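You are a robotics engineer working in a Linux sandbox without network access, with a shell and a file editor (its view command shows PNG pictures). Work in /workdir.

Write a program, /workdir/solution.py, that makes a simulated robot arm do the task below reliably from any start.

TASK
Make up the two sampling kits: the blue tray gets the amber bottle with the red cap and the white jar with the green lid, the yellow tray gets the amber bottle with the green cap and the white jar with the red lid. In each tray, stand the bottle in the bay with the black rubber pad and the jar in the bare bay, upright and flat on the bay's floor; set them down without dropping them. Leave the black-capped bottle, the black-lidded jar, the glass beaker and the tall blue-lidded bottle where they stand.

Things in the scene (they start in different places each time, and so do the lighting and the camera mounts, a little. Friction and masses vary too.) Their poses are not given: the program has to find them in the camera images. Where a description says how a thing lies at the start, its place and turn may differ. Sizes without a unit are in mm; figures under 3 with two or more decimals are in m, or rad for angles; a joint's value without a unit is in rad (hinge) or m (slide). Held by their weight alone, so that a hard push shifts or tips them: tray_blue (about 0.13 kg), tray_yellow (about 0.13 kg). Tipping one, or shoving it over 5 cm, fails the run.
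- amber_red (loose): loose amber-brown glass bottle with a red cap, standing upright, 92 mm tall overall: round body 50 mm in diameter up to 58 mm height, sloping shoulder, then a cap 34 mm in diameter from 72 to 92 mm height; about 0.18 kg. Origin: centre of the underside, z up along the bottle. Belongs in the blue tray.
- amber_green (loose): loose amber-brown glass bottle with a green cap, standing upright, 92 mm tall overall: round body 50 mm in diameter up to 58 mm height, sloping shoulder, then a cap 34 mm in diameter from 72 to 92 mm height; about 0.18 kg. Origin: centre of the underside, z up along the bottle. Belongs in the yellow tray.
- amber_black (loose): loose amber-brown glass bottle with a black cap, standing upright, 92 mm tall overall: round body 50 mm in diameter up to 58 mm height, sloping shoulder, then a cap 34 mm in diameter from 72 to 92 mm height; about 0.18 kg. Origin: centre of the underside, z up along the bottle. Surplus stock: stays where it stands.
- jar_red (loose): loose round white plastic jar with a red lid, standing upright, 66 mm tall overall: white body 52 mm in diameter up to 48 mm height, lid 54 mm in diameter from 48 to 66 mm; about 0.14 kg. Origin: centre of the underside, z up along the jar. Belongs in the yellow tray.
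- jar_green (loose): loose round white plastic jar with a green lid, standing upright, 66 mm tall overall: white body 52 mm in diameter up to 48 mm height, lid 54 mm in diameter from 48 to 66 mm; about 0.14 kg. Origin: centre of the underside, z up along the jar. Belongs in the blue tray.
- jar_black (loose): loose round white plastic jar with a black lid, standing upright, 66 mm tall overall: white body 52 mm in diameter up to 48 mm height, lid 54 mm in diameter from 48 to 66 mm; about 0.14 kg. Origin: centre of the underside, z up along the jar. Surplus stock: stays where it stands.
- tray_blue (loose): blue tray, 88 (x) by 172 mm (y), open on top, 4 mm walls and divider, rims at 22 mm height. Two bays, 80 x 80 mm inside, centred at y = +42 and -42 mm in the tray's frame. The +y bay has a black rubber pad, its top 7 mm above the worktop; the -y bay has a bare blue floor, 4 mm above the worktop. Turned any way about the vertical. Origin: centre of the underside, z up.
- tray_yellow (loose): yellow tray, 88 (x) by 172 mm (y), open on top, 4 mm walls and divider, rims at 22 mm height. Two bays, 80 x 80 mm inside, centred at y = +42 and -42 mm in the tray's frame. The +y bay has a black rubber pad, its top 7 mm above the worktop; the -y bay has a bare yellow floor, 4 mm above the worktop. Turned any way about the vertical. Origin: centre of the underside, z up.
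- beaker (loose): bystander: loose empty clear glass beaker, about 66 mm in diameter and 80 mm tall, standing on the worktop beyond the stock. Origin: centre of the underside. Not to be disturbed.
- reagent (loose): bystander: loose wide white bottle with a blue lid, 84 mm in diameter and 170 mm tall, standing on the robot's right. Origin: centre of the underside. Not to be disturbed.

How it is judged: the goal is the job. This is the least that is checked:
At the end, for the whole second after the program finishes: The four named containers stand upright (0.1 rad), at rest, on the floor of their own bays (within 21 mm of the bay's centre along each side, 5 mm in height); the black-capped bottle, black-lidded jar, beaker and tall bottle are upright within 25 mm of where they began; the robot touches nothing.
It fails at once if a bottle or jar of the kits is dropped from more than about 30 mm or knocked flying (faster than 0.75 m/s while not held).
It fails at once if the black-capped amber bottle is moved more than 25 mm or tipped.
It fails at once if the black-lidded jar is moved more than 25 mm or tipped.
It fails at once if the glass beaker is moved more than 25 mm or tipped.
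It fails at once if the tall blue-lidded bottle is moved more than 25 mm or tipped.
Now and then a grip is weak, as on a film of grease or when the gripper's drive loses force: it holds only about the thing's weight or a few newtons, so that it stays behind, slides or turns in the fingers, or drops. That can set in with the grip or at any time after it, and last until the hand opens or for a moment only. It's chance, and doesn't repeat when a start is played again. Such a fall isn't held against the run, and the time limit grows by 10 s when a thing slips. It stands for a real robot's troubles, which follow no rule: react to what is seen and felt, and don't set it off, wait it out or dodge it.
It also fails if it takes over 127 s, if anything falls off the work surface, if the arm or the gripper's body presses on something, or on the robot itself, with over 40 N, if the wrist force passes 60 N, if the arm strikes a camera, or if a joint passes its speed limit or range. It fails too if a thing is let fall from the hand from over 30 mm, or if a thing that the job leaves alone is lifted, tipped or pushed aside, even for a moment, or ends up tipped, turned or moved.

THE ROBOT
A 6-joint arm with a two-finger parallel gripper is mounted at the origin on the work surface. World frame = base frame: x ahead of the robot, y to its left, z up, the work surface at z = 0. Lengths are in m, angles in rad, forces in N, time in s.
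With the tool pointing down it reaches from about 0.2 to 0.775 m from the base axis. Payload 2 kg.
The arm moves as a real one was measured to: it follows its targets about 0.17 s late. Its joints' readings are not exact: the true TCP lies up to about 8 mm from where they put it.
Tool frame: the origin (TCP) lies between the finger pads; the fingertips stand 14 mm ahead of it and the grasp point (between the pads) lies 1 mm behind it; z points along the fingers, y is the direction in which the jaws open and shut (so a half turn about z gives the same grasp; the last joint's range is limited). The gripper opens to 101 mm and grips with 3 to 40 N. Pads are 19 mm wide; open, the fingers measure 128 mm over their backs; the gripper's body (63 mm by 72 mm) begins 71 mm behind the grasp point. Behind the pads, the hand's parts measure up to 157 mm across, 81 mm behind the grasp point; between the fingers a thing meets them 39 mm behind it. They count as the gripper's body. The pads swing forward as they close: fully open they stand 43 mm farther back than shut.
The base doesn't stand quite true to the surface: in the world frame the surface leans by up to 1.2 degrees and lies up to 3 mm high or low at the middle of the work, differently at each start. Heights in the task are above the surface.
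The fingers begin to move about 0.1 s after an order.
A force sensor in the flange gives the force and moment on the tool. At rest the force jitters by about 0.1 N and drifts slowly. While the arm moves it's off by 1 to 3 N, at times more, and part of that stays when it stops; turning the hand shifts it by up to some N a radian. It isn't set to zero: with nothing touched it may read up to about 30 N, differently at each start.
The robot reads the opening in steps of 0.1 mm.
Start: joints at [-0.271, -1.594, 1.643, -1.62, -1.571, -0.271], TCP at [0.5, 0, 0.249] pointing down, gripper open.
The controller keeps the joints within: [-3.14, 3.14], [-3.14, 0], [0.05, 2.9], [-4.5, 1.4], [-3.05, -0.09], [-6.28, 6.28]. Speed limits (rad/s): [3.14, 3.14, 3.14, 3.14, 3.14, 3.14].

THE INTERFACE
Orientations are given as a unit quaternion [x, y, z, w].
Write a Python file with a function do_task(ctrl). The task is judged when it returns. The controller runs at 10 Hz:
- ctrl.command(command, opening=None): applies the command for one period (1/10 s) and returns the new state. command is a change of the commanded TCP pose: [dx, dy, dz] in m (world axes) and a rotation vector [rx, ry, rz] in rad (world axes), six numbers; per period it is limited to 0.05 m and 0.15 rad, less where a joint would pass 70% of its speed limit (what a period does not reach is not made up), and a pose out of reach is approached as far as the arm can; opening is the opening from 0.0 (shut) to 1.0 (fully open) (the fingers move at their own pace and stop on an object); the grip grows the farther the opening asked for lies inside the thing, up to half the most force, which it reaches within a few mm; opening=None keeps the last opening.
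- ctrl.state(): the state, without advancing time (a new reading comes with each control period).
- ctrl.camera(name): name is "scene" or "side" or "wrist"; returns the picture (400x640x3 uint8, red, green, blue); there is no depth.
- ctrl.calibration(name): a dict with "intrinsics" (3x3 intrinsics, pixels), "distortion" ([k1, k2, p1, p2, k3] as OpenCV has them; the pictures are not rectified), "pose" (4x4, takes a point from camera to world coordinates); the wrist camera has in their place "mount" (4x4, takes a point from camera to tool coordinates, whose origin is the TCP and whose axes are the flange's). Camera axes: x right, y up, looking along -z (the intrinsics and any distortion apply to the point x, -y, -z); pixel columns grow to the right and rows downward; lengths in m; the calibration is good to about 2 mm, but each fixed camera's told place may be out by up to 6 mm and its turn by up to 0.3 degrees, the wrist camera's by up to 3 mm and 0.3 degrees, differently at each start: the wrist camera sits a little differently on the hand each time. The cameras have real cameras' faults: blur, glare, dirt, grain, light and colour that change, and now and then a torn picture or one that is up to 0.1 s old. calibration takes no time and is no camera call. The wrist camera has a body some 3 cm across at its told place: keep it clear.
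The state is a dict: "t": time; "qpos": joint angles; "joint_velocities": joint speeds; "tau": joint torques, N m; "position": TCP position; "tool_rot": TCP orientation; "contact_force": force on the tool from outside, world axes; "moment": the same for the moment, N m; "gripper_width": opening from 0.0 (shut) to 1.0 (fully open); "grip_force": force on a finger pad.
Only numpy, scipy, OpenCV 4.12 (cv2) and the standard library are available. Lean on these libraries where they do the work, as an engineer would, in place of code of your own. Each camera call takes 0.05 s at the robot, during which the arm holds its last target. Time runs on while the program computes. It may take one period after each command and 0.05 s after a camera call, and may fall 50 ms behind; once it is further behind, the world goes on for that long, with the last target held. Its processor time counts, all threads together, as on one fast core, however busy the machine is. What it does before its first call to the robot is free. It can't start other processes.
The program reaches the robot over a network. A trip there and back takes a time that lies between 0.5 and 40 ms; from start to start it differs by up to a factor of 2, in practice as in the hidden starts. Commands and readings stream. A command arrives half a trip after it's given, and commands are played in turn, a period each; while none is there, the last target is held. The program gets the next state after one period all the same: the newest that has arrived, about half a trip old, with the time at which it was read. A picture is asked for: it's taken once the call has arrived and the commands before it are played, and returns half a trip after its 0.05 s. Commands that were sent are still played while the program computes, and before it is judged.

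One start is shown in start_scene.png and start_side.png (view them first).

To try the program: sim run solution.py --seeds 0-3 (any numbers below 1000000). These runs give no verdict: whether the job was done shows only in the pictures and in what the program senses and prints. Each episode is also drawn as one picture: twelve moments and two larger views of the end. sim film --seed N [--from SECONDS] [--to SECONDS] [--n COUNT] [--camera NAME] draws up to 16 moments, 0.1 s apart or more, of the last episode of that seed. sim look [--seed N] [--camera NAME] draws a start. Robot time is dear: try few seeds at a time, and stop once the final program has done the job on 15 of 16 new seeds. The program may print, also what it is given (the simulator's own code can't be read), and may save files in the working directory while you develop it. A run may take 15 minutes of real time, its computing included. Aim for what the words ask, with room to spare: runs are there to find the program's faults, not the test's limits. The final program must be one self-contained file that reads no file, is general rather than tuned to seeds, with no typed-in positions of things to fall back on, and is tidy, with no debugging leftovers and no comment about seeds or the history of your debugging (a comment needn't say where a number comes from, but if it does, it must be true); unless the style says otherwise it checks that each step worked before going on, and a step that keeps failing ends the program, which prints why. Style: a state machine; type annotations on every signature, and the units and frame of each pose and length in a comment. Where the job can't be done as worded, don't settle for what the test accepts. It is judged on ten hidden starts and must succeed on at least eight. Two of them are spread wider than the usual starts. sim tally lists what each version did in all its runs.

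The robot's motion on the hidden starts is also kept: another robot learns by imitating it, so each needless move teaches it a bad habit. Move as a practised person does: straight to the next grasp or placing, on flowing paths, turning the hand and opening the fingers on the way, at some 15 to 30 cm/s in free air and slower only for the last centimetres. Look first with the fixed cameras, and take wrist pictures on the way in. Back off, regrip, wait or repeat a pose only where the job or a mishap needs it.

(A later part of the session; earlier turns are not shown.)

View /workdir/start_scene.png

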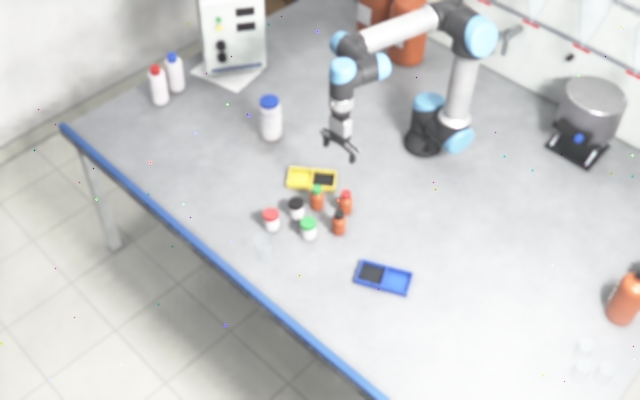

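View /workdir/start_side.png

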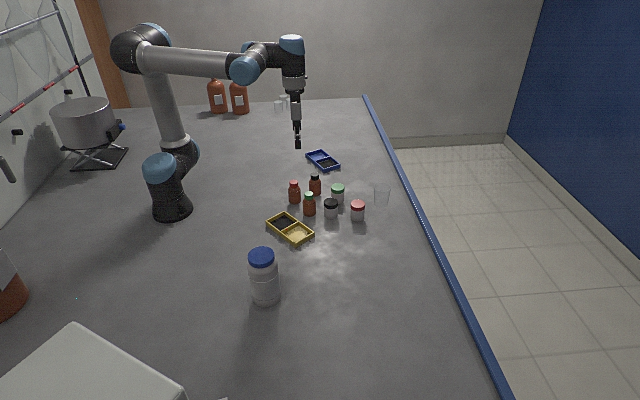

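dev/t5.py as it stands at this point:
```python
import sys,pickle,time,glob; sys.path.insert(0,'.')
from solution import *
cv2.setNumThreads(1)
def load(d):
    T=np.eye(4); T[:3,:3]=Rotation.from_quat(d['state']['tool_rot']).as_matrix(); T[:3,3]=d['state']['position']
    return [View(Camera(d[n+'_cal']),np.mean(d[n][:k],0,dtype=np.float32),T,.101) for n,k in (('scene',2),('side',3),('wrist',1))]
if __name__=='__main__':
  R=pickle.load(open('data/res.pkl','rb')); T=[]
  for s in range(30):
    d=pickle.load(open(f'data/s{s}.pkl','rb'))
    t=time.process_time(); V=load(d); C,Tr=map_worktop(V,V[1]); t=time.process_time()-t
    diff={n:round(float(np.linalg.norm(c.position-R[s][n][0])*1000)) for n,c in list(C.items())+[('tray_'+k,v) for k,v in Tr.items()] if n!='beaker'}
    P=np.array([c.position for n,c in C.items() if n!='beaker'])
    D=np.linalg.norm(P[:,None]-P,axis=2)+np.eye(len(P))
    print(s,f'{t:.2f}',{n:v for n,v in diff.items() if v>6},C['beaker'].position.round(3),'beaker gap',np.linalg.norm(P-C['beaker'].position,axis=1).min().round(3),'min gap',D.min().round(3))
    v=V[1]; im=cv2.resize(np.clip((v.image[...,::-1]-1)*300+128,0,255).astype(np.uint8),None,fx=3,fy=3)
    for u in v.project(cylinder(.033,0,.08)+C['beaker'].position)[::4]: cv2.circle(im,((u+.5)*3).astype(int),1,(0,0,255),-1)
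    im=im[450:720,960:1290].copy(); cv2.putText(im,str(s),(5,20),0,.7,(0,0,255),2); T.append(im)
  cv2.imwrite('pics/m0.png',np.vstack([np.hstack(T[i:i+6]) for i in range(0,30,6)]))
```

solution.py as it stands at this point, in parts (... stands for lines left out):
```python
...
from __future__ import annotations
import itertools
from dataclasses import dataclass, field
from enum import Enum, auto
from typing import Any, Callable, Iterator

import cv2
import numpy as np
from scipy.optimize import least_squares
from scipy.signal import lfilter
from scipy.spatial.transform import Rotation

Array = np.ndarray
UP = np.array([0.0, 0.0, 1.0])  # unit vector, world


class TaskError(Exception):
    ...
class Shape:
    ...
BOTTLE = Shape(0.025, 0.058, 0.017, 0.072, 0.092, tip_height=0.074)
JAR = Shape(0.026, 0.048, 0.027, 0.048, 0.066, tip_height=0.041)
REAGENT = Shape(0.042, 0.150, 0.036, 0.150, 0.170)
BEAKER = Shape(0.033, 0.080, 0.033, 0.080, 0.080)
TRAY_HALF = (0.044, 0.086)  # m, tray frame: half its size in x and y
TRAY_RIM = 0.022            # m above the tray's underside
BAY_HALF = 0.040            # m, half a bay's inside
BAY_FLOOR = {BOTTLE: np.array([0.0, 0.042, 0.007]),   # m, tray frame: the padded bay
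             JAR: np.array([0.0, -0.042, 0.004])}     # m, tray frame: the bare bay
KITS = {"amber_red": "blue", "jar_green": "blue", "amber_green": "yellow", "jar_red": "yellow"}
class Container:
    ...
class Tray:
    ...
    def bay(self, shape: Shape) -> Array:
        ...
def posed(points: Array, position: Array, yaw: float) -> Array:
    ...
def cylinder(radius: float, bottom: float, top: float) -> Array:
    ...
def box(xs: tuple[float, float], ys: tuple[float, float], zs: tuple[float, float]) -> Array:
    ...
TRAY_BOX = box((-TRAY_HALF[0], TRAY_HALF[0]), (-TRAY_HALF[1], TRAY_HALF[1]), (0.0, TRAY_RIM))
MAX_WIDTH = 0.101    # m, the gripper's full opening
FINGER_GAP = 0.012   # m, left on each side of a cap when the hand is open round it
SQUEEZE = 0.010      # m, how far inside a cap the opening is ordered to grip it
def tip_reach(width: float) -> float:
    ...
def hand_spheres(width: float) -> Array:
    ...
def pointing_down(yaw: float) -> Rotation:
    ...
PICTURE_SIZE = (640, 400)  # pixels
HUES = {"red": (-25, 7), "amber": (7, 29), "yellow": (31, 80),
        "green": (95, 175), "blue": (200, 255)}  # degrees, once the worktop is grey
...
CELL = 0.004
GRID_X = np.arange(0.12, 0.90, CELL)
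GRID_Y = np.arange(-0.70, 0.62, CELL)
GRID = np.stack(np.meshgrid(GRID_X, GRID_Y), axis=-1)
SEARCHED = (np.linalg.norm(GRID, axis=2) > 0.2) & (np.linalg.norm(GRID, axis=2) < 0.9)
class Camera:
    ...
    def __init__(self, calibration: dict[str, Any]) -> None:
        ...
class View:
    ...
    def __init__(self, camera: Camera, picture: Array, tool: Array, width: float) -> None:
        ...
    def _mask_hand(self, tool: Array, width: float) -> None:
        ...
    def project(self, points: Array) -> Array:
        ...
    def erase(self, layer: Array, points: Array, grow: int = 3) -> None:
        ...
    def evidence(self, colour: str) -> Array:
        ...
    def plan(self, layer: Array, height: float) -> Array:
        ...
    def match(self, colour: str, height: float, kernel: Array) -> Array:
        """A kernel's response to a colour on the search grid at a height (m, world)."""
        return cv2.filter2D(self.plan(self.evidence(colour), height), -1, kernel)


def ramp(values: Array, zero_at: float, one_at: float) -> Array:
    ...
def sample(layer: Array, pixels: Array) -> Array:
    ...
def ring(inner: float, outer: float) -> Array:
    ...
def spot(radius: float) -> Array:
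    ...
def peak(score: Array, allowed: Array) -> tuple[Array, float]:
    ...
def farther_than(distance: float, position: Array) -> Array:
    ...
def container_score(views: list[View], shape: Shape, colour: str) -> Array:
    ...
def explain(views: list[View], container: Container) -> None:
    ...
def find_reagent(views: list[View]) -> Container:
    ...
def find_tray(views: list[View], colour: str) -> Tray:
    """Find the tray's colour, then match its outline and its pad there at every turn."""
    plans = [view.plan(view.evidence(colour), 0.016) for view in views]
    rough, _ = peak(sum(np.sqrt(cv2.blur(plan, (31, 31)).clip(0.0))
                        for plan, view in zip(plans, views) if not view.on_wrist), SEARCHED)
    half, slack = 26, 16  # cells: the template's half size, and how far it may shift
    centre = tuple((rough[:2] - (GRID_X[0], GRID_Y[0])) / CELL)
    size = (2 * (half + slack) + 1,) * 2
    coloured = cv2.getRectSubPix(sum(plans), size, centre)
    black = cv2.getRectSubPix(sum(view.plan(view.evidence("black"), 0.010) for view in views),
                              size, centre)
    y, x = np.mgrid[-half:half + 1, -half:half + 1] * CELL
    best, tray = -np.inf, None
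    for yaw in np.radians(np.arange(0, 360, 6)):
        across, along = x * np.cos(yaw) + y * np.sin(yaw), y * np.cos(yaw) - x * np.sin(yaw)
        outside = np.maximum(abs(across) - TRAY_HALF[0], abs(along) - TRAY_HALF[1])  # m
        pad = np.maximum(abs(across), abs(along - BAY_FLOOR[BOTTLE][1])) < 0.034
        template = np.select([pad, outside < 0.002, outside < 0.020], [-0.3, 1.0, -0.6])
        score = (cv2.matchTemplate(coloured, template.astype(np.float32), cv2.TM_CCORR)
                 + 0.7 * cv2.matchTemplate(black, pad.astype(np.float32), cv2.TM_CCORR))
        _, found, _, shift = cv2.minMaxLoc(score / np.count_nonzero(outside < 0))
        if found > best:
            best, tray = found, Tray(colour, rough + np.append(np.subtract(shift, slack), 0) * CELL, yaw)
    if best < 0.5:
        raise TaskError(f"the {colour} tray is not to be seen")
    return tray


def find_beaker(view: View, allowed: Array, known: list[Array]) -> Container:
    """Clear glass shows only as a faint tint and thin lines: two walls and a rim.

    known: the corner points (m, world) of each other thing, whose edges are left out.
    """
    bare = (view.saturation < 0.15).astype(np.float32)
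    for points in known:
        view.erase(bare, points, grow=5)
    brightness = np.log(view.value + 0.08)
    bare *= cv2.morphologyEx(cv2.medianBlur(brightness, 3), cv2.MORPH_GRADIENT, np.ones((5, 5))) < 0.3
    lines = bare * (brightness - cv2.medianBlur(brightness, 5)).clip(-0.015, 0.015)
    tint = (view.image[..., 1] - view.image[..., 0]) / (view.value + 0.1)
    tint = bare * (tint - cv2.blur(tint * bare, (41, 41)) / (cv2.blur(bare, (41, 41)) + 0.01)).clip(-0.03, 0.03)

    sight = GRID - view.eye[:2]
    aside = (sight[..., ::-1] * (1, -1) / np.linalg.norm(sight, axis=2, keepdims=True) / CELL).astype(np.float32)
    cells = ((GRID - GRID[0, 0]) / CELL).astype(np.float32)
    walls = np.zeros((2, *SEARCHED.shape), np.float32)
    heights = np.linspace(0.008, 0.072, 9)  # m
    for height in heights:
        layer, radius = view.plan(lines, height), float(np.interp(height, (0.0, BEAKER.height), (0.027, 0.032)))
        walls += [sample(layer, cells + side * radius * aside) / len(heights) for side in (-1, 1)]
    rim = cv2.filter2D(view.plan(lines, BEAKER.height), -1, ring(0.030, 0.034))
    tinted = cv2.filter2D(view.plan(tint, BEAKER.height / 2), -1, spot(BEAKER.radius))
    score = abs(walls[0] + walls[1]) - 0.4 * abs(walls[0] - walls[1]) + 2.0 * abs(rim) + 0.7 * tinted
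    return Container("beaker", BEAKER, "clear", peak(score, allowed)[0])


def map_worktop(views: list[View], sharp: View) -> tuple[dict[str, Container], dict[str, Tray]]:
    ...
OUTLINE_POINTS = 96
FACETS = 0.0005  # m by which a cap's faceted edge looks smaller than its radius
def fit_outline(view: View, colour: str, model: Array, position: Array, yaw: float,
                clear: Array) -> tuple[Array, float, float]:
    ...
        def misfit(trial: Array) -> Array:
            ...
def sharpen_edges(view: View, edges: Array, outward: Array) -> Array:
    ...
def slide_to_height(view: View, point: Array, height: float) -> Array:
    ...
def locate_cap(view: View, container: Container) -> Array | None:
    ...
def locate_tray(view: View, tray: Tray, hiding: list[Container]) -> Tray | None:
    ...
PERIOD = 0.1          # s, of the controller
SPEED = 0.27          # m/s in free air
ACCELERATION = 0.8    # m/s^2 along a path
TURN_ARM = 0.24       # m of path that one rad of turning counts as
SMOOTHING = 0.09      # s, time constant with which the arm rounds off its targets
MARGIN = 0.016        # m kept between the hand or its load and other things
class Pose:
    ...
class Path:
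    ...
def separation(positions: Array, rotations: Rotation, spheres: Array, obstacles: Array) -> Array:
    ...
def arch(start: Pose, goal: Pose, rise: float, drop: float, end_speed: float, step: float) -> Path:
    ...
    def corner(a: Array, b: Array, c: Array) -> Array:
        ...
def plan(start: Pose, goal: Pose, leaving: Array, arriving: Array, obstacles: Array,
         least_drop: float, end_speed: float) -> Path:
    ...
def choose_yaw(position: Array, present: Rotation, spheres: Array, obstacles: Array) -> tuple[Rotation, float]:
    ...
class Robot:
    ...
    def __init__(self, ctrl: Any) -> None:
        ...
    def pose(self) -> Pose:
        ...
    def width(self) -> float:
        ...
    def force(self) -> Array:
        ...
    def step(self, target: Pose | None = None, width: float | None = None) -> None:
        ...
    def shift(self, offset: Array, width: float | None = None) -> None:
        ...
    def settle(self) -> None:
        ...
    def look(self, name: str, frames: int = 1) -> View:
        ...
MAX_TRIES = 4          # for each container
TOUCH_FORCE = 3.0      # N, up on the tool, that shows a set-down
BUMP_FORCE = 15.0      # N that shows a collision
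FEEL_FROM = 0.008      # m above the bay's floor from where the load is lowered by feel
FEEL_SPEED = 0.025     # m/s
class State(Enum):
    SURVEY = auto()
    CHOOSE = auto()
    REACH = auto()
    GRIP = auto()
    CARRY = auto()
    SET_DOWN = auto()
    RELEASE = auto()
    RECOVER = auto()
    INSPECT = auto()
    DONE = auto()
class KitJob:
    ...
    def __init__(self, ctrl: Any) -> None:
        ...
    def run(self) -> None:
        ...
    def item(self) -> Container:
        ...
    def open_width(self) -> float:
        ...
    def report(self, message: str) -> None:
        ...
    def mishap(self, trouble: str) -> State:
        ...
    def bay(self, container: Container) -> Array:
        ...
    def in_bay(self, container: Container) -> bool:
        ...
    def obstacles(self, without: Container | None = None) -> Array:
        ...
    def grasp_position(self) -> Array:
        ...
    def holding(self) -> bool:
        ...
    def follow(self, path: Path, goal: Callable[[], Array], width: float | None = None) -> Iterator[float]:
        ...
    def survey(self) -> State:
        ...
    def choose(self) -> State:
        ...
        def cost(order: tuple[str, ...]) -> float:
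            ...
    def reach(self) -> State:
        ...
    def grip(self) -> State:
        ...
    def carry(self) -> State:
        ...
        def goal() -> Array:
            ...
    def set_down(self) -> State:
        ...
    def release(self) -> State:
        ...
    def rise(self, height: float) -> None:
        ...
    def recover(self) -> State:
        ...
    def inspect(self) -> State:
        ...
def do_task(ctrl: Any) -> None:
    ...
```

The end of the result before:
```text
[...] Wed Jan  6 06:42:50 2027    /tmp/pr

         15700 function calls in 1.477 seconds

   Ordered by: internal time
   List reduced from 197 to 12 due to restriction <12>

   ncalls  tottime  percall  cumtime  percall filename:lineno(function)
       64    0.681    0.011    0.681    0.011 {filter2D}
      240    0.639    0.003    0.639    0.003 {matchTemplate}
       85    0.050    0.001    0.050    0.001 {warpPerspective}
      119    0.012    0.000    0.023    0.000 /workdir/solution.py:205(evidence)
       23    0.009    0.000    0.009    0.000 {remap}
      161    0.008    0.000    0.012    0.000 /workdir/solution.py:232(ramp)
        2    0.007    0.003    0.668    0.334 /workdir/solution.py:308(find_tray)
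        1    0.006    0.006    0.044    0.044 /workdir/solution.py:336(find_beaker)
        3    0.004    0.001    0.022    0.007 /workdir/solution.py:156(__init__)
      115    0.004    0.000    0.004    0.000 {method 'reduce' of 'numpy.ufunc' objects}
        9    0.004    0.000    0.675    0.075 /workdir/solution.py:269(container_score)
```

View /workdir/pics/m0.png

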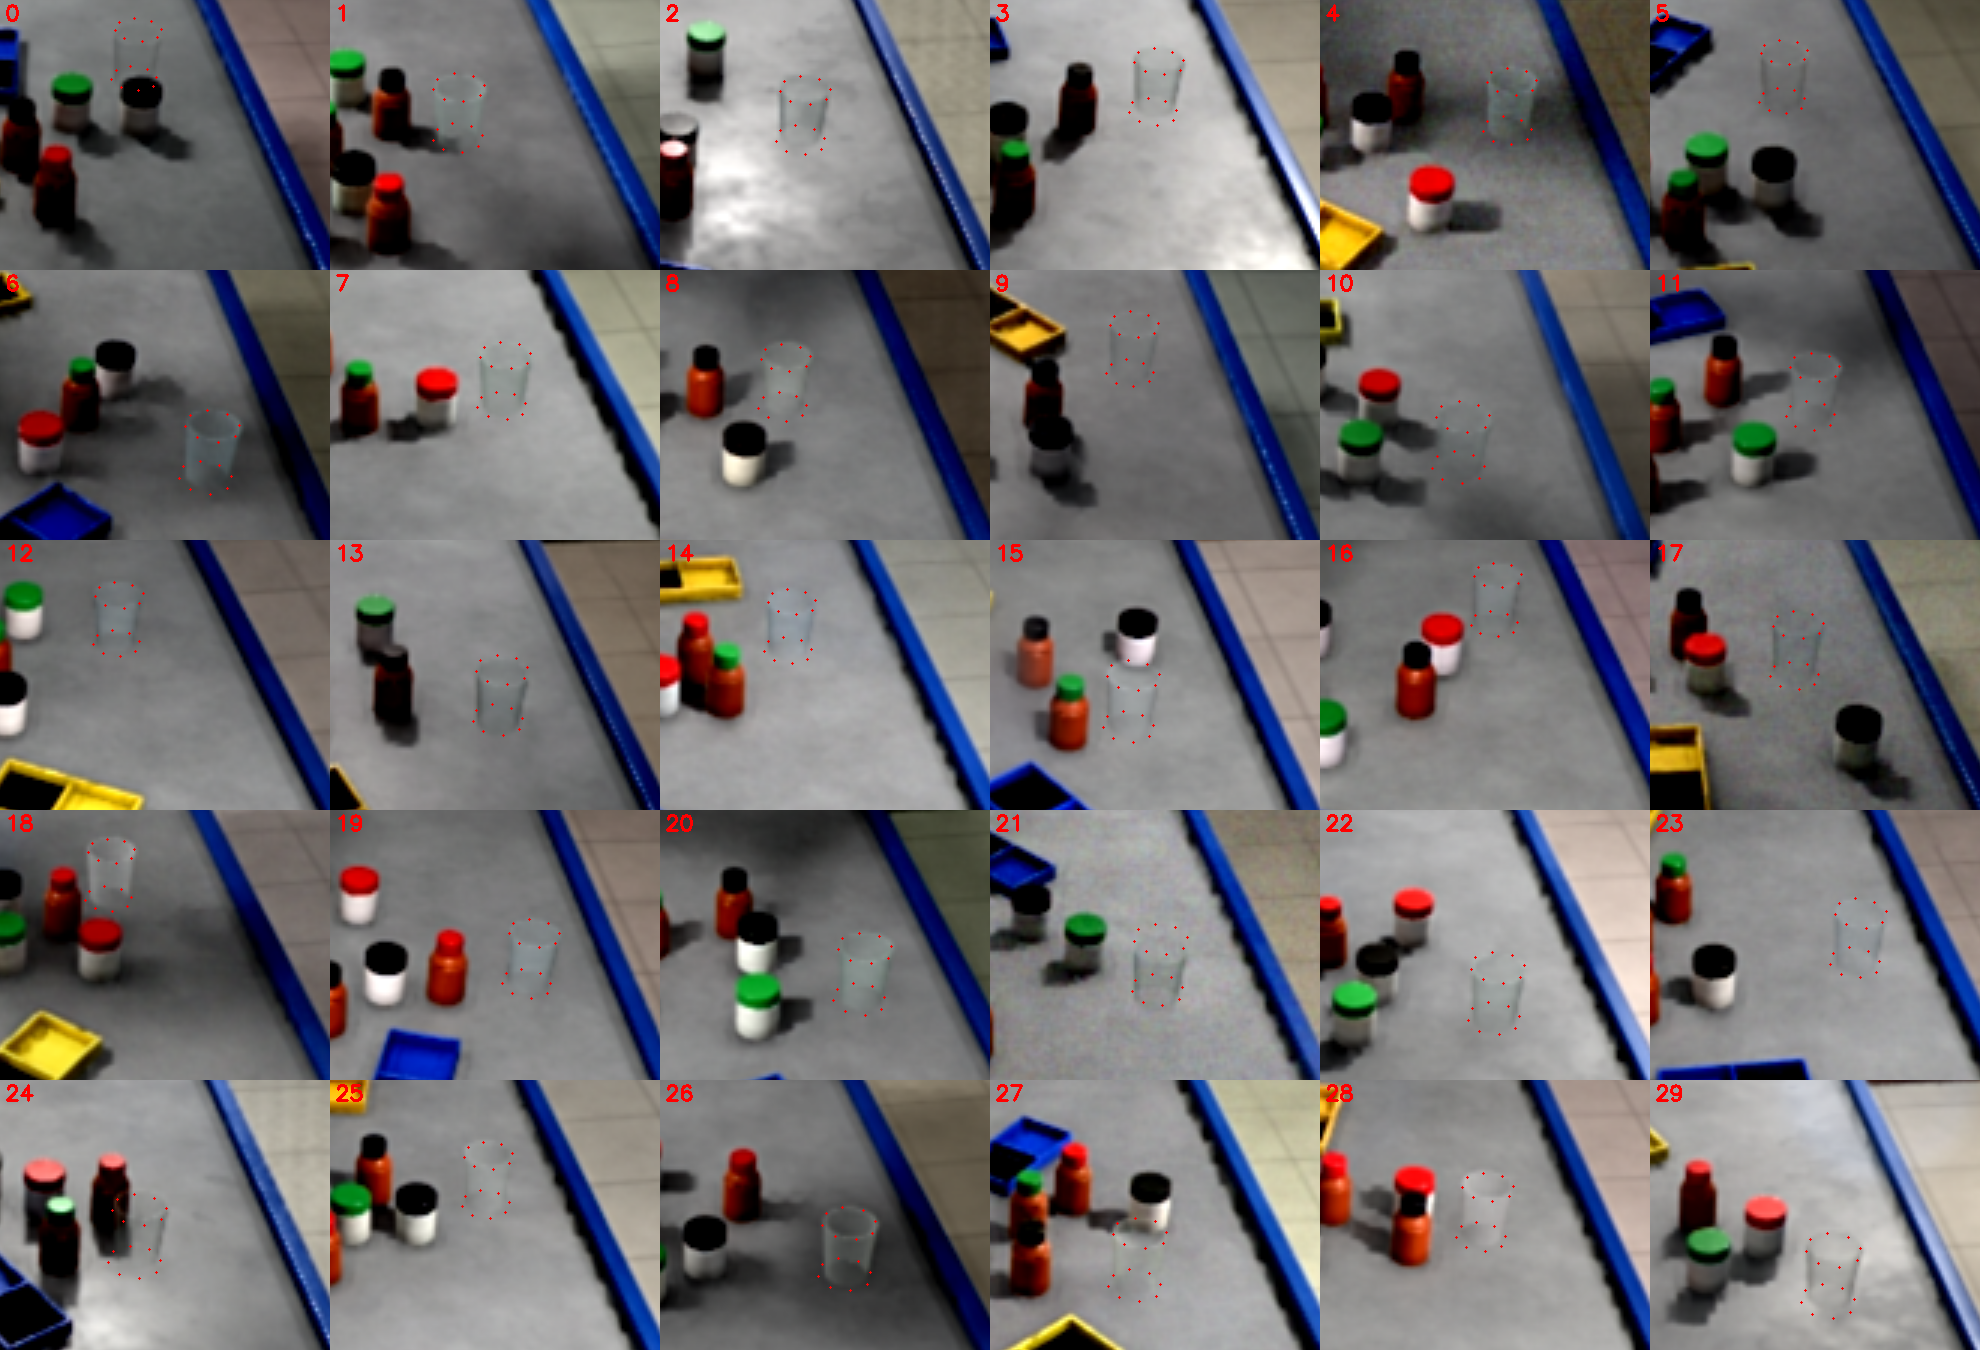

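```bash
cd /workdir; python3 - <<'E'
s=open('solution.py').read()
s=s.replace("from scipy.signal import lfilter","from scipy.signal import fftconvolve, lfilter")
s=s.replace("return cv2.filter2D(self.plan(self.evidence(colour), height), -1, kernel)","return fftconvolve(self.plan(self.evidence(colour), height), kernel, mode=\"same\")")
s=s.replace("cv2.filter2D(view.plan(lines, BEAKER.height), -1, ring(0.030, 0.034))","fftconvolve(view.plan(lines, BEAKER.height), ring(0.030, 0.034), mode=\"same\")")
s=s.replace("cv2.filter2D(view.plan(tint, BEAKER.height / 2), -1, spot(BEAKER.radius))","fftconvolve(view.plan(tint, BEAKER.height / 2), spot(BEAKER.radius), mode=\"same\")")
a=s.index("    y, x = np.mgrid[-half"); b=s.index("def find_beaker")
s=s[:a]+'''    y, x = np.mgrid[half:-half - 1:-1, half:-half - 1:-1] * CELL  # m; reversed, for convolving
    yaws = np.radians(np.arange(0, 360, 6))[:, None, None]
    across, along = x * np.cos(yaws) + y * np.sin(yaws), y * np.cos(yaws) - x * np.sin(yaws)
    outside = np.maximum(abs(across) - TRAY_HALF[0], abs(along) - TRAY_HALF[1])  # m
    pad = np.maximum(abs(across), abs(along - BAY_FLOOR[BOTTLE][1])) < 0.034
    outline = np.select([pad, outside < 0.002, outside < 0.020], [-0.3, 1.0, -0.6])
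    score = sum(fftconvolve(plan[None], template.astype(np.float32), mode="valid", axes=(1, 2))
                for plan, template in ((coloured, outline), (black, 0.7 * pad)))
    score /= np.count_nonzero(outside < 0, axis=(1, 2))[:, None, None]
    turn, row, column = np.unravel_index(np.argmax(score), score.shape)
    if score.max() < 0.5:
        raise TaskError(f"the {colour} tray is not to be seen")
    return Tray(colour, rough + np.array([column - slack, row - slack, 0]) * CELL, yaws[turn].item())


'''+s[b:]
open('solution.py','w').write(s)
E
OMP_NUM_THREADS=1 python3 dev/t5.py | cut -c1-70 | head -30
cat > dev/tail.py <<'E'

_do=do_task
class _Log:
    def __init__(s,c): s.c=c; s.L=[]; s.P=[]
    def command(s,d,o=None):
        st=s.c.command(d,o); s.L.append((np.array(d),o,st,_STATE[0])); return st
    def state(s): return s.c.state()
    def calibration(s,n): return s.c.calibration(n)
    def camera(s,n):
        a=s.c.state(); im=s.c.camera(n); s.P.append((n,a,im,_STATE[0])); return im
_STATE=['']
def _wrap(n,f):
    def g(self): _STATE[0]=n; _JOB[:]=[self]; return f(self)
    return g
_JOB=[]
for _s in State:
    _n=_s.name.lower()
    if hasattr(KitJob,_n): setattr(KitJob,_n,_wrap(_n,getattr(KitJob,_n)))
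_lc,_lt=locate_cap,locate_tray
_F=[]
def locate_cap(v,c,*a,**k):
    r=_lc(v,c,*a,**k); _F.append((_JOB[0].robot.state['t'],_STATE[0],c.name,c.position.copy(),r)); return r
def locate_tray(v,c,*a,**k):
    r=_lt(v,c,*a,**k); _F.append((_JOB[0].robot.state['t'],_STATE[0],c.colour,np.r_[c.position,c.yaw],None if r is None else np.r_[r.position,r.yaw])); return r
def do_task(ctrl):
    import pickle,traceback
    c=_Log(ctrl)
    try: _do(c)
    except Exception: print(traceback.format_exc())
    finally:
        cal={n:ctrl.calibration(n) for n in ('scene','side','wrist')}
        name=f"{cal['scene']['pose'][0,3]:.5f}"
        j=_JOB[0]
        pickle.dump(dict(L=c.L,P=c.P,F=_F,cal=cal,C={n:k.position for n,k in j.containers.items()},T={n:(t.position,t.yaw) for n,t in j.trays.items()}),open(f'/workdir/data/r_{name}.pkl','wb')); print('ID',name)
E
cat > dev/run.sh <<'E'
#!/bin/bash
cd /workdir; cat solution.py $2 dev/tail.py > dev/logged.py
sim run dev/logged.py --seeds $1 > /tmp/o.txt; grep -v '^ *ID\|printed:' /tmp/o.txt
python3 - <<'P'
import re,os
for blk in re.split(r'(?m)^(?=seed \d+:)',open('/tmp/o.txt').read()):
    m=re.match(r'seed (\d+):.*?ID (\S+)',blk,re.S)
    if m: os.rename(f'/workdir/data/r_{m[2]}.pkl',f'/workdir/data/run{m[1]}.pkl')
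P
E
cat > dev/show.py <<'E'
import sys,pickle,numpy as np
np.set_printoptions(precision=1,suppress=True,linewidth=200)
d=pickle.load(open(f'/workdir/data/run{sys.argv[1]}.pkl','rb'))
t0,t1=map(float,sys.argv[2:4]) if len(sys.argv)>2 else (0,0)
for c,o,s,n in d['L']:
    if t0<=s['t']<=t1: print(f"{s['t']:.2f} {n:8s}",c[:3]*1000,f"{c[5]:.2f}",o and round(o*101),s['position']*1000,s['contact_force'],f"w{s['gripper_width']*101:.1f} g{s['grip_force']:.1f}")
for t,st,n,a,r in d['F']:
    if len(sys.argv)<3 or t0<=t<=t1: print(f'{t:.2f}',st,n,a[:3]*1000,None if r is None else (r-a)*1000)
E
chmod +x dev/run.sh; dev/run.sh 3; python3 dev/show.py 3 0 14
```

```text
0 0.29 {} [0.784 0.172 0.   ] beaker gap 0.13 min gap 0.088
1 0.23 {} [0.744 0.008 0.   ] beaker gap 0.089 min gap 0.07
2 0.26 {} [0.776 0.    0.   ] beaker gap 0.173 min gap 0.094
3 0.22 {} [0.796 0.08  0.   ] beaker gap 0.115 min gap 0.084
4 0.23 {} [0.804 0.04  0.   ] beaker gap 0.146 min gap 0.088
5 0.26 {} [0.768 0.14  0.   ] beaker gap 0.242 min gap 0.084
6 0.22 {} [ 0.816 -0.104  0.   ] beaker gap 0.187 min gap 0.088
7 0.26 {} [0.784 0.008 0.   ] beaker gap 0.1 min gap 0.088
8 0.20 {} [0.744 0.04  0.   ] beaker gap 0.102 min gap 0.093
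9 0.21 {} [0.78  0.116 0.   ] beaker gap 0.168 min gap 0.088
10 0.24 {} [ 0.748 -0.08   0.   ] beaker gap 0.125 min gap 0.086
11 0.21 {} [0.764 0.02  0.   ] beaker gap 0.12 min gap 0.086
12 0.23 {} [0.748 0.12  0.   ] beaker gap 0.128 min gap 0.08
13 0.23 {} [ 0.784 -0.048  0.   ] beaker gap 0.137 min gap 0.104
14 0.22 {} [0.76  0.092 0.   ] beaker gap 0.141 min gap 0.084
15 0.20 {} [ 0.756 -0.068  0.   ] beaker gap 0.081 min gap 0.111
16 0.21 {} [0.808 0.12  0.   ] beaker gap 0.122 min gap 0.089
17 0.21 {} [0.768 0.008 0.   ] beaker gap 0.121 min gap 0.082
18 0.23 {'amber_black': 13} [0.752 0.144 0.   ] beaker gap 0.113 min g
19 0.21 {} [0.812 0.    0.   ] beaker gap 0.119 min gap 0.08
20 0.21 {'jar_black': 185} [ 0.8   -0.092  0.   ] beaker gap 0.142 min
21 0.21 {} [ 0.78  -0.064  0.   ] beaker gap 0.111 min gap 0.091
22 0.24 {'amber_black': 9} [ 0.776 -0.088  0.   ] beaker gap 0.158 min
23 0.26 {} [ 0.808 -0.028  0.   ] beaker gap 0.203 min gap 0.097
24 0.22 {} [ 0.732 -0.1    0.   ] beaker gap 0.096 min gap 0.084
25 0.23 {} [0.808 0.048 0.   ] beaker gap 0.122 min gap 0.088
26 0.27 {} [ 0.804 -0.104  0.   ] beaker gap 0.174 min gap 0.097
27 0.21 {} [ 0.736 -0.108  0.   ] beaker gap 0.128 min gap 0.088
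28 0.21 {} [ 0.772 -0.008  0.   ] beaker gap 0.102 min gap 0.089
29 0.23 {} [ 0.78  -0.144  0.   ] beaker gap 0.127 min gap 0.098
seed 3: ran (26.06 s, 0.56 s of it while the program computed)
  peaks (forces smoothed over 0.04 s; joint_speed as a share of its limit): {'wrist_N': 47.97, 'joint_speed': 0.21}
      5.1 s  touch dz -0.1 bay z 6.3
      5.5 s  after [ 2.5 -0.8  3.4]
      5.5 s  jar_green stands in the blue tray
     10.6 s  touch dz -4.6 bay z 4.6
     10.9 s  jar_red: it does not stand in its bay
     12.9 s  found [ 0.396 -0.124  0.   ] 2.42
     17.8 s  touch dz -6.0 bay z 8.1
     18.1 s  after [ 0.3 -0.6 -5.8]
     18.1 s  amber_green stands in the yellow tray
     23.4 s  touch dz -3.6 bay z 10.0
     23.7 s  after [ 1.  -1.5 -0.9]
     23.7 s  amber_red stands in the blue tray
     24.7 s  both kits are made up
seed 3 drawn, picture: /workdir/pics/film_34_3.png
1 run
0.81 reach    [ 0.9  6.2 -5.4] 0.00 None [500.1   0.4 248.7] [ 6.4 -0.2  0.4] w101.0 g0.0
0.91 reach    [  1.8  11.8 -10.5] 0.00 78 [500.7   3.9 245.5] [ 6.3 -0.5  0.5] w101.0 g0.0
1.01 reach    [  2.7  17.5 -15.5] 0.00 78 [502.2  12.2 238.2] [ 6.6 -0.9  0.5] w94.7 g0.0
1.11 reach    [  3.   19.7 -17.4] 0.00 78 [504.5  25.7 226.2] [ 7.5 -0.8  0.4] w85.0 g0.0
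1.21 reach    [  3.   19.7 -17.4] 0.00 78 [507.3  42.8 211. ] [ 6.2 -1.2  0.6] w78.0 g0.0
1.31 reach    [  3.   19.7 -17.4] 0.00 78 [510.3  61.6 194.4] [ 7.2 -0.5  0.9] w78.0 g0.0
1.41 reach    [  3.   19.5 -17.6] 0.00 78 [513.3  81.  177.2] [ 7.3 -0.7 -0.7] w78.0 g0.0
1.51 reach    [  2.5  16.3 -17. ] 0.00 78 [516.3 100.2 159.9] [ 5.8 -1.3 -0.5] w78.0 g0.0
1.66 reach    [  1.1  14.3 -17.2] 0.00 78 [519.3 123.3 137.3] [6.  0.6 1.1] w78.0 g0.0
1.76 reach    [  1.3   8.1 -14.3] 0.00 78 [520.8 135.4 123.7] [ 6.7 -0.5  1.7] w78.0 g0.0
1.86 reach    [  0.7   4.4 -13. ] 0.00 78 [521.9 145.6 109.3] [ 6.6 -1.   0.5] w78.0 g0.0
2.01 reach    [  0.1   0.4 -11.4] 0.00 78 [522.7 154.3  91.4] [6.2 0.6 0.1] w78.0 g0.0
2.11 reach    [ 0.   0.  -9.3] 0.00 78 [523.1 156.4  81.9] [5.4 0.  1. ] w78.0 g0.0
2.21 reach    [ 0.   0.  -7.5] 0.00 78 [523.1 157.1  72.3] [6.3 0.1 0.1] w78.0 g0.0
2.31 reach    [ 0.   0.  -5.9] 0.00 78 [523.1 157.3  63.8] [ 6.8 -0.4 -0.1] w78.0 g0.0
2.46 reach    [ 0.3 -0.4 -2.4] 0.00 78 [523.1 157.4  54.9] [ 6.4 -0.4  0.3] w78.0 g0.0
2.56 reach    [ 0.   0.  -3.3] 0.00 78 [523.2 157.2  51.7] [ 6.3 -0.1  0.8] w78.0 g0.0
2.66 grip     [0. 0. 0.] 0.00 44 [523.3 157.1  48.8] [ 6.3 -0.2 -0. ] w78.0 g0.0
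2.76 grip     [0. 0. 0.] 0.00 44 [523.3 157.1  47.3] [ 6.1 -0.2 -0. ] w66.7 g0.0
2.86 grip     [0. 0. 0.] 0.00 44 [523.4 157.1  46.8] [6.6 0.9 2.8] w53.9 g2.0
2.96 grip     [0. 0. 0.] 0.00 44 [523.6 157.1  46.9] [ 4.6 -1.2  7.3] w53.5 g19.4
3.06 carry    [0.  0.  7.6] 0.00 None [523.4 157.1  47.2] [ 6.2 -0.4 -2.1] w53.3 g21.0
3.16 carry    [ 0.2  0.6 14.7] -0.00 None [523.1 157.1  51.1] [ 6.  -0.3 -3.1] w53.3 g21.0
3.26 carry    [ 4.5 13.6 16. ] -0.00 None [523.6 158.2  61. ] [ 6.5 -1.5 -2.5] w53.3 g21.0
3.36 carry    [ 7.4 22.  10.8] -0.00 None [526.6 165.8  74.3] [ 6.2 -2.8 -2.2] w53.3 g21.0
3.46 carry    [ 7.4 22.2  7.1] -0.00 None [532.1 181.2  86.8] [ 5.5 -0.7 -1.5] w53.3 g21.0
3.61 carry    [ 7.5 23.   5.8] -0.00 None [540.8 207.4  99.1] [ 5.6 -0.7 -1.7] w53.3 g21.0
3.71 carry    [ 5.5 16.5  1. ] -0.00 None [546.5 224.9 104.4] [ 6.5  0.3 -1.1] w53.3 g21.0
3.81 carry    [ 4.5 13.3 -3.5] -0.00 None [552.3 242.4 107.4] [ 7.4  1.  -0.8] w53.3 g21.0
3.97 carry    [ 2.3  7.  -9.3] -0.00 None [558.7 262.6 105.9] [ 6.5  0.5 -0.4] w53.3 g21.0
4.12 carry    [ 1.1  0.2 -9.2] -0.00 None [561.7 271.9  98.7] [ 6.7 -0.3 -0.7] w53.3 g21.0
4.22 carry    [ 0.   0.  -8.2] -0.00 None [562.9 274.2  92.3] [ 7.7 -0.  -1. ] w53.3 g21.0
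4.32 carry    [ 0.   0.  -6.6] 0.00 None [563.4 274.9  84.5] [ 6.6 -0.2 -1.5] w53.3 g21.0
4.42 carry    [ 0.   0.  -5.2] 0.00 None [563.6 275.2  77.3] [ 6.3  0.2 -1.2] w53.3 g21.0
4.52 carry    [ 0.   0.  -3.9] 0.00 None [563.6 275.3  71.3] [ 5.9  0.2 -1.6] w53.3 g21.0
4.62 carry    [ 0.   0.  -2.7] 0.00 None [563.7 275.3  66.6] [ 6.6  0.1 -1.4] w53.3 g21.0
4.72 set_down [ 0.   0.  -2.5] 0.00 None [563.7 275.3  62.9] [ 6.1  0.4 -1.4] w53.3 g21.0
4.82 set_down [ 0.   0.  -2.5] 0.00 None [563.7 275.3  60. ] [ 6.   0.7 -1. ] w53.3 g21.0
4.92 set_down [ 0.   0.  -2.5] 0.00 None [563.7 275.3  57.4] [ 6.  -0.  -1.7] w53.3 g21.0
5.02 set_down [ 0.   0.  -2.5] 0.00 None [563.7 275.3  54.9] [ 6.5 -0.2 -1.7] w53.3 g21.0
5.12 set_down [ 0.   0.  -2.5] 0.00 None [563.9 275.3  52.7] [ 2.7 -2.2 16.2] w53.5 g22.1
5.22 release  [0.  0.  4.4] 0.00 78 [564.7 275.6  52.4] [-1.4 -2.6 28.7] w53.5 g23.0
5.32 release  [0. 0. 0.] 0.00 None [563.8 275.3  51.4] [ 6.3 -0.3  0.8] w64.8 g0.0
5.42 release  [0. 0. 0.] 0.00 None [563.8 275.3  52.2] [ 6.5 -0.2  0.5] w77.1 g0.0
5.62 reach    [0.  0.  8.4] 0.00 None [563.7 275.3  53.1] [ 7.  -0.2 -0.8] w78.0 g0.0
5.72 reach    [-0.9 -1.3 15.7] 0.00 None [563.6 275.1  57.8] [6.6 0.7 0.1] w78.0 g0.0
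5.82 reach    [-10.3 -15.8  13.1] 0.00 None [562.7 273.6  68.3] [ 7.9  0.8 -0.4] w78.0 g0.0
5.92 reach    [-14.  -21.5   6. ] 0.00 78 [557.1 264.6  80.7] [5.5 1.6 0.1] w78.0 g0.0
6.02 reach    [-14.3 -21.9   3. ] 0.00 78 [546.8 248.3  90.1] [ 6.6  0.4 -0.1] w78.0 g0.0
6.12 reach    [-14.4 -22.    2.2] 0.00 78 [534.  228.3  95.8] [ 7.1 -0.5  0.7] w78.0 g0.0
6.22 reach    [-14.4 -22.    2.2] 0.00 78 [520.1 206.9  99.4] [4.9 0.2 0.4] w78.0 g0.0
6.32 reach    [-14.3 -21.9   2.2] 0.00 78 [505.9 185.  102.1] [ 5.8  0.8 -0.5] w78.0 g0.0
6.42 reach    [-12.8 -19.5   0.6] 0.00 78 [491.7 163.2 104.3] [ 7.2  0.4 -0.2] w78.0 g0.0
6.57 reach    [-10.6 -16.3  -2.3] 0.00 78 [474.2 136.9 105.8] [6.5 0.9 1. ] w78.0 g0.0
6.72 reach    [ -8.3 -12.7  -6. ] 0.00 78 [461.9 118.6 104.1] [6.5 0.7 0.3] w78.0 g0.0
6.87 reach    [ -6.5  -6.1 -12.5] 0.00 78 [452.7 104.9  98.9] [ 6.8 -0.1  0.4] w78.0 g0.0
7.03 reach    [ -1.1  -1.4 -11.9] 0.00 78 [445.5  96.7  88.1] [ 6.7 -1.1  0.5] w78.0 g0.0
7.12 reach    [ 0.   0.  -9.2] 0.00 78 [443.5  94.4  79.7] [ 6.9 -0.4 -0.8] w78.0 g0.0
7.22 reach    [ 0.   0.  -7.4] 0.00 78 [442.5  93.5  70.5] [7.5 0.2 0. ] w78.0 g0.0
7.33 reach    [ 0.   0.  -5.9] 0.00 78 [442.2  93.1  62.2] [ 6.3 -0.7  0.4] w78.0 g0.0
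7.47 reach    [ 0.3  0.  -2.9] 0.00 78 [442.   93.   53.4] [ 6.8 -0.1  0. ] w78.0 g0.0
7.58 reach    [ 0.   0.  -3.2] 0.00 78 [442.1  93.   50. ] [ 6.8 -0.5  0.3] w78.0 g0.0
7.67 grip     [0. 0. 0.] 0.00 44 [442.1  93.   47. ] [ 6.7 -0.1  0.9] w78.0 g0.0
7.78 grip     [0. 0. 0.] 0.00 44 [442.1  93.   45.4] [ 6.5 -0.6 -0.3] w66.7 g0.0
7.88 grip     [0. 0. 0.] 0.00 44 [442.2  93.   44.9] [6.2 0.1 2.8] w53.9 g1.9
7.97 grip     [0. 0. 0.] 0.00 44 [442.4  92.9  45. ] [4.1 0.  8.1] w53.5 g18.4
8.07 carry    [0.  0.  8.6] 0.00 None [442.2  93.   45.4] [ 6.6 -0.4 -1.4] w53.3 g20.7
8.18 carry    [-0.4 -1.8 16.1] 0.00 None [441.9  92.8  49.9] [ 6.7 -0.8 -2.5] w53.3 g20.7
8.28 carry    [ -4.1 -18.8  14.1] 0.00 None [441.7  90.8  60.7] [ 5.7  2.2 -1. ] w53.3 g20.7
8.38 carry    [ -5.4 -25.1   7.7] 0.00 None [439.8  80.   73.7] [ 6.9  0.5 -0.3] w53.3 g20.7
8.47 carry    [ -5.6 -25.8   4.7] 0.00 None [436.   60.9  84.2] [6.8 0.4 0.3] w53.3 g20.7
8.57 carry    [ -5.6 -26.    4.1] 0.00 None [431.   37.4  91.3] [ 7.9  0.3 -0.7] w53.3 g20.7
8.68 carry    [ -5.6 -26.    4.1] 0.00 None [425.7  12.3  96.6] [6.6 0.3 0.2] w53.3 g20.7
8.78 carry    [ -5.6 -25.7   4. ] 0.00 None [420.1 -13.3 101. ] [ 6.1  0.9 -1.1] w53.3 g20.7
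8.93 carry    [ -5.7 -22.1   1.9] 0.00 None [412.7 -46.4 106.2] [ 7.3 -0.5 -1. ] w53.3 g20.7
9.03 carry    [ -4.1 -18.8  -0.4] 0.00 None [408.1 -65.1 108.2] [ 7.6  0.7 -0.9] w53.3 g20.7
9.12 carry    [ -3.3 -15.1  -4.1] 0.00 None [403.7 -84.  108.8] [ 6.9 -1.  -0.6] w53.3 g20.7
9.28 carry    [ -2.2 -10.   -7.6] 0.00 None [ 398.6 -105.6  106. ] [ 5.7 -0.7 -0.8] w53.3 g20.7
9.38 carry    [ -0.4  -1.9 -10.6] 0.00 None [ 396.5 -115.1  101.1] [ 5.5 -0.3 -0.3] w53.3 g20.7
9.47 carry    [ 0.   0.  -8.8] -0.00 None [ 395.1 -120.7   93.1] [ 6.2 -1.2 -0.1] w53.3 g20.7
9.57 carry    [ 0.  0. -7.] -0.00 None [ 394.5 -123.    84.4] [ 6.5 -0.6 -0.3] w53.3 g20.7
9.68 carry    [ 0.   0.  -5.4] 0.00 None [ 394.3 -123.8   76.6] [ 6.3 -0.8 -0.5] w53.3 g20.7
9.78 carry    [ 0.  0. -4.] 0.00 None [ 394.1 -124.    70.1] [ 6.2  0.1 -0.4] w53.3 g20.7
9.88 carry    [ 0.   0.  -2.8] 0.00 None [ 394.1 -124.    65.1] [ 6.2 -0.4 -0.7] w53.3 g20.7
9.97 set_down [ 0.   0.  -2.5] 0.00 None [ 394.1 -124.1   61.4] [ 6.3 -0.1 -0.8] w53.3 g20.7
10.07 set_down [ 0.   0.  -2.5] 0.00 None [ 394.1 -124.1   58.5] [ 6.8  0.7 -1. ] w53.3 g20.7
10.18 set_down [ 0.   0.  -2.5] 0.00 None [ 394.1 -124.1   55.8] [ 6.3 -0.3 -0.3] w53.3 g20.7
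10.28 set_down [ 0.   0.  -2.5] 0.00 None [ 394.1 -124.    53.2] [ 6.8 -0.8 -0.8] w53.3 g20.7
10.38 set_down [ 0.   0.  -2.5] 0.00 None [ 394.1 -124.1   50.7] [ 6.1 -0.1 -0.9] w53.3 g20.7
10.47 set_down [ 0.   0.  -2.5] 0.00 None [ 394.1 -124.1   48.2] [ 5.5 -0.4 -0.9] w53.3 g20.7
10.57 set_down [ 0.   0.  -2.5] 0.00 None [ 394.7 -124.4   46.5] [-1.3  6.5 36.7] w53.5 g23.3
10.68 release  [0.  0.  4.9] 0.00 78 [ 395.5 -124.8   45.5] [-2.9  7.9 47.1] w53.5 g22.1
10.78 release  [0. 0. 0.] 0.00 None [ 394.2 -124.1   44.9] [ 6.3 -0.1  0.2] w64.8 g0.0
10.88 release  [0. 0. 0.] 0.00 None [ 394.2 -124.1   45.9] [ 6.6 -0.4  0.8] w77.1 g0.0
11.07 recover  [0. 0. 0.] 0.00 78 [ 394.2 -124.1   46.4] [ 6.5 -0.1  0.1] w78.0 g0.0
11.18 recover  [0.  0.  7.3] 0.00 None [ 394.1 -124.1   46.9] [ 6.4  0.  -0.5] w78.0 g0.0
11.28 recover  [ 0.   0.  14.5] 0.00 None [ 394. -124.   51.] [ 6.2  0.1 -1.5] w78.0 g0.0
11.38 recover  [ 0.   0.  21.6] 0.00 None [ 394.1 -124.1   61.2] [ 6.8  0.5 -0.5] w78.0 g0.0
11.47 recover  [ 0.   0.  22.1] 0.00 None [ 394.4 -124.3   77.6] [ 5.2  0.1 -1.2] w78.0 g0.0
11.57 recover  [ 0.   0.  18.6] 0.00 None [ 394.7 -124.5   97.5] [5.8 0.6 0.6] w78.0 g0.0
11.68 recover  [ 0.   0.  15.6] 0.00 None [ 394.8 -124.5  117.1] [ 6.2 -0.9  0.3] w78.0 g0.0
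11.78 recover  [ 0.  -0.  13.1] 0.00 None [ 394.7 -124.5  134.5] [ 6.  -0.7  0. ] w78.0 g0.0
11.88 recover  [ 0.   0.  10.9] 0.00 None [ 394.6 -124.4  149.3] [7.1 0.  0.2] w78.0 g0.0
11.97 recover  [0.  0.  8.9] 0.00 None [ 394.5 -124.3  161.8] [ 6.3 -0.1 -0.6] w78.0 g0.0
12.07 recover  [0.  0.  7.3] 0.00 None [ 394.4 -124.3  172.2] [ 6.7 -1.1 -0.5] w78.0 g0.0
12.18 recover  [0.  0.  5.8] 0.00 None [ 394.3 -124.2  180.8] [ 6.9 -0.2  1. ] w78.0 g0.0
12.28 recover  [0.  0.  4.5] 0.00 None [ 394.3 -124.2  187.6] [ 6.5 -0.   0.6] w78.0 g0.0
12.38 recover  [0.  0.  3.3] 0.00 None [ 394.3 -124.2  193.1] [5.8 0.  0.5] w78.0 g0.0
12.47 recover  [0. 0. 0.] 0.00 None [ 394.3 -124.2  197.1] [ 5.8 -0.4 -0.2] w78.0 g0.0
12.57 recover  [0. 0. 0.] 0.00 None [ 394.2 -124.2  199. ] [ 6.7  0.5 -0.1] w78.0 g0.0
12.68 recover  [0. 0. 0.] 0.00 None [ 394.2 -124.1  199.7] [ 6.7  0.1 -0.6] w78.0 g0.0
13.10 reach    [ 8.1  0.3 -2.1] 0.00 None [ 394.7 -124.1  199.8] [ 5.6 -0.1 -0.1] w78.0 g0.0
13.20 reach    [15.7  0.7 -4.2] 0.00 58 [ 399.4 -124.   198.8] [5.3 0.  0.5] w78.0 g0.0
13.30 reach    [23.2  1.  -6.2] 0.00 58 [ 410.5 -123.7  196. ] [ 4.4 -0.8  0.1] w66.7 g0.0
13.40 reach    [25.9  1.1 -6.9] 0.00 58 [ 428.3 -123.1  191.6] [ 4.5 -0.7  1.4] w58.1 g0.0
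13.50 reach    [25.9  1.1 -6.9] 0.00 58 [ 450.9 -122.4  185.8] [6.8 1.4 0.2] w58.0 g0.0
13.60 reach    [25.9  1.1 -6.9] 0.00 58 [ 475.7 -121.4  179.3] [ 5.9 -0.9 -1.9] w58.0 g0.0
13.70 reach    [23.4  1.  -7.7] 0.00 58 [ 501.1 -120.3  172.4] [ 5.6 -0.2  0.2] w58.0 g0.0
13.85 reach    [17.2 -0.8 -6.9] 0.00 58 [ 532.4 -118.8  162.4] [ 6.  -1.4 -0.4] w58.0 g0.0
13.95 reach    [ 13.5   0.6 -10.5] 0.00 58 [ 548.4 -118.6  156.4] [ 5.9 -0.   0.8] w58.0 g0.0
1.51 reach jar_green [524. 156.   0.] [-0.8  2.2 -1.6]
1.86 reach jar_green [523.2 158.2  -1.6] [-0.1 -0.7 -0.1]
2.31 reach jar_green [523.1 157.5  -1.7] [ 0.3 -0.4  2.2]
3.46 carry blue [520. 268.   0.] [ 1.3  1.5  1.6 54.1]
3.81 carry blue [521.3 269.5   1.6] None
3.97 carry blue [521.3 269.5   1.6] [ 0.7 -0.6  0.8 -5.2]
5.42 release jar_green [563.7 275.3   6.2] None
5.47 release jar_green [563.7 275.3   6.2] [ 2.4 -0.7  3.6]
6.42 reach jar_red [444.  92.   0.] None
6.57 reach jar_red [444.  92.   0.] None
6.72 reach jar_red [444.  92.   0.] [-1.8  1.  -2.2]
6.87 reach jar_red [442.2  93.   -2.2] [-0.2 -0.  -0.9]
7.33 reach jar_red [441.9  93.   -3.1] [0.3 0.  1.6]
8.78 carry yellow [ 416. -160.    0.] [ 1.1  1.5 -0.6 54. ]
9.12 carry yellow [ 417.1 -158.5   -0.6] [-0.6 -1.   1.2 -9.8]
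10.88 release jar_red [ 394.6 -124.4   -0. ] None
10.93 release jar_red [ 394.6 -124.4   -0. ] None
12.88 recover jar_red [ 396. -124.    0.] [-2.1 -1.  -3.5]
13.70 reach amber_green [ 584. -116.    0.] [-1.3 -1.6  2.1]
```

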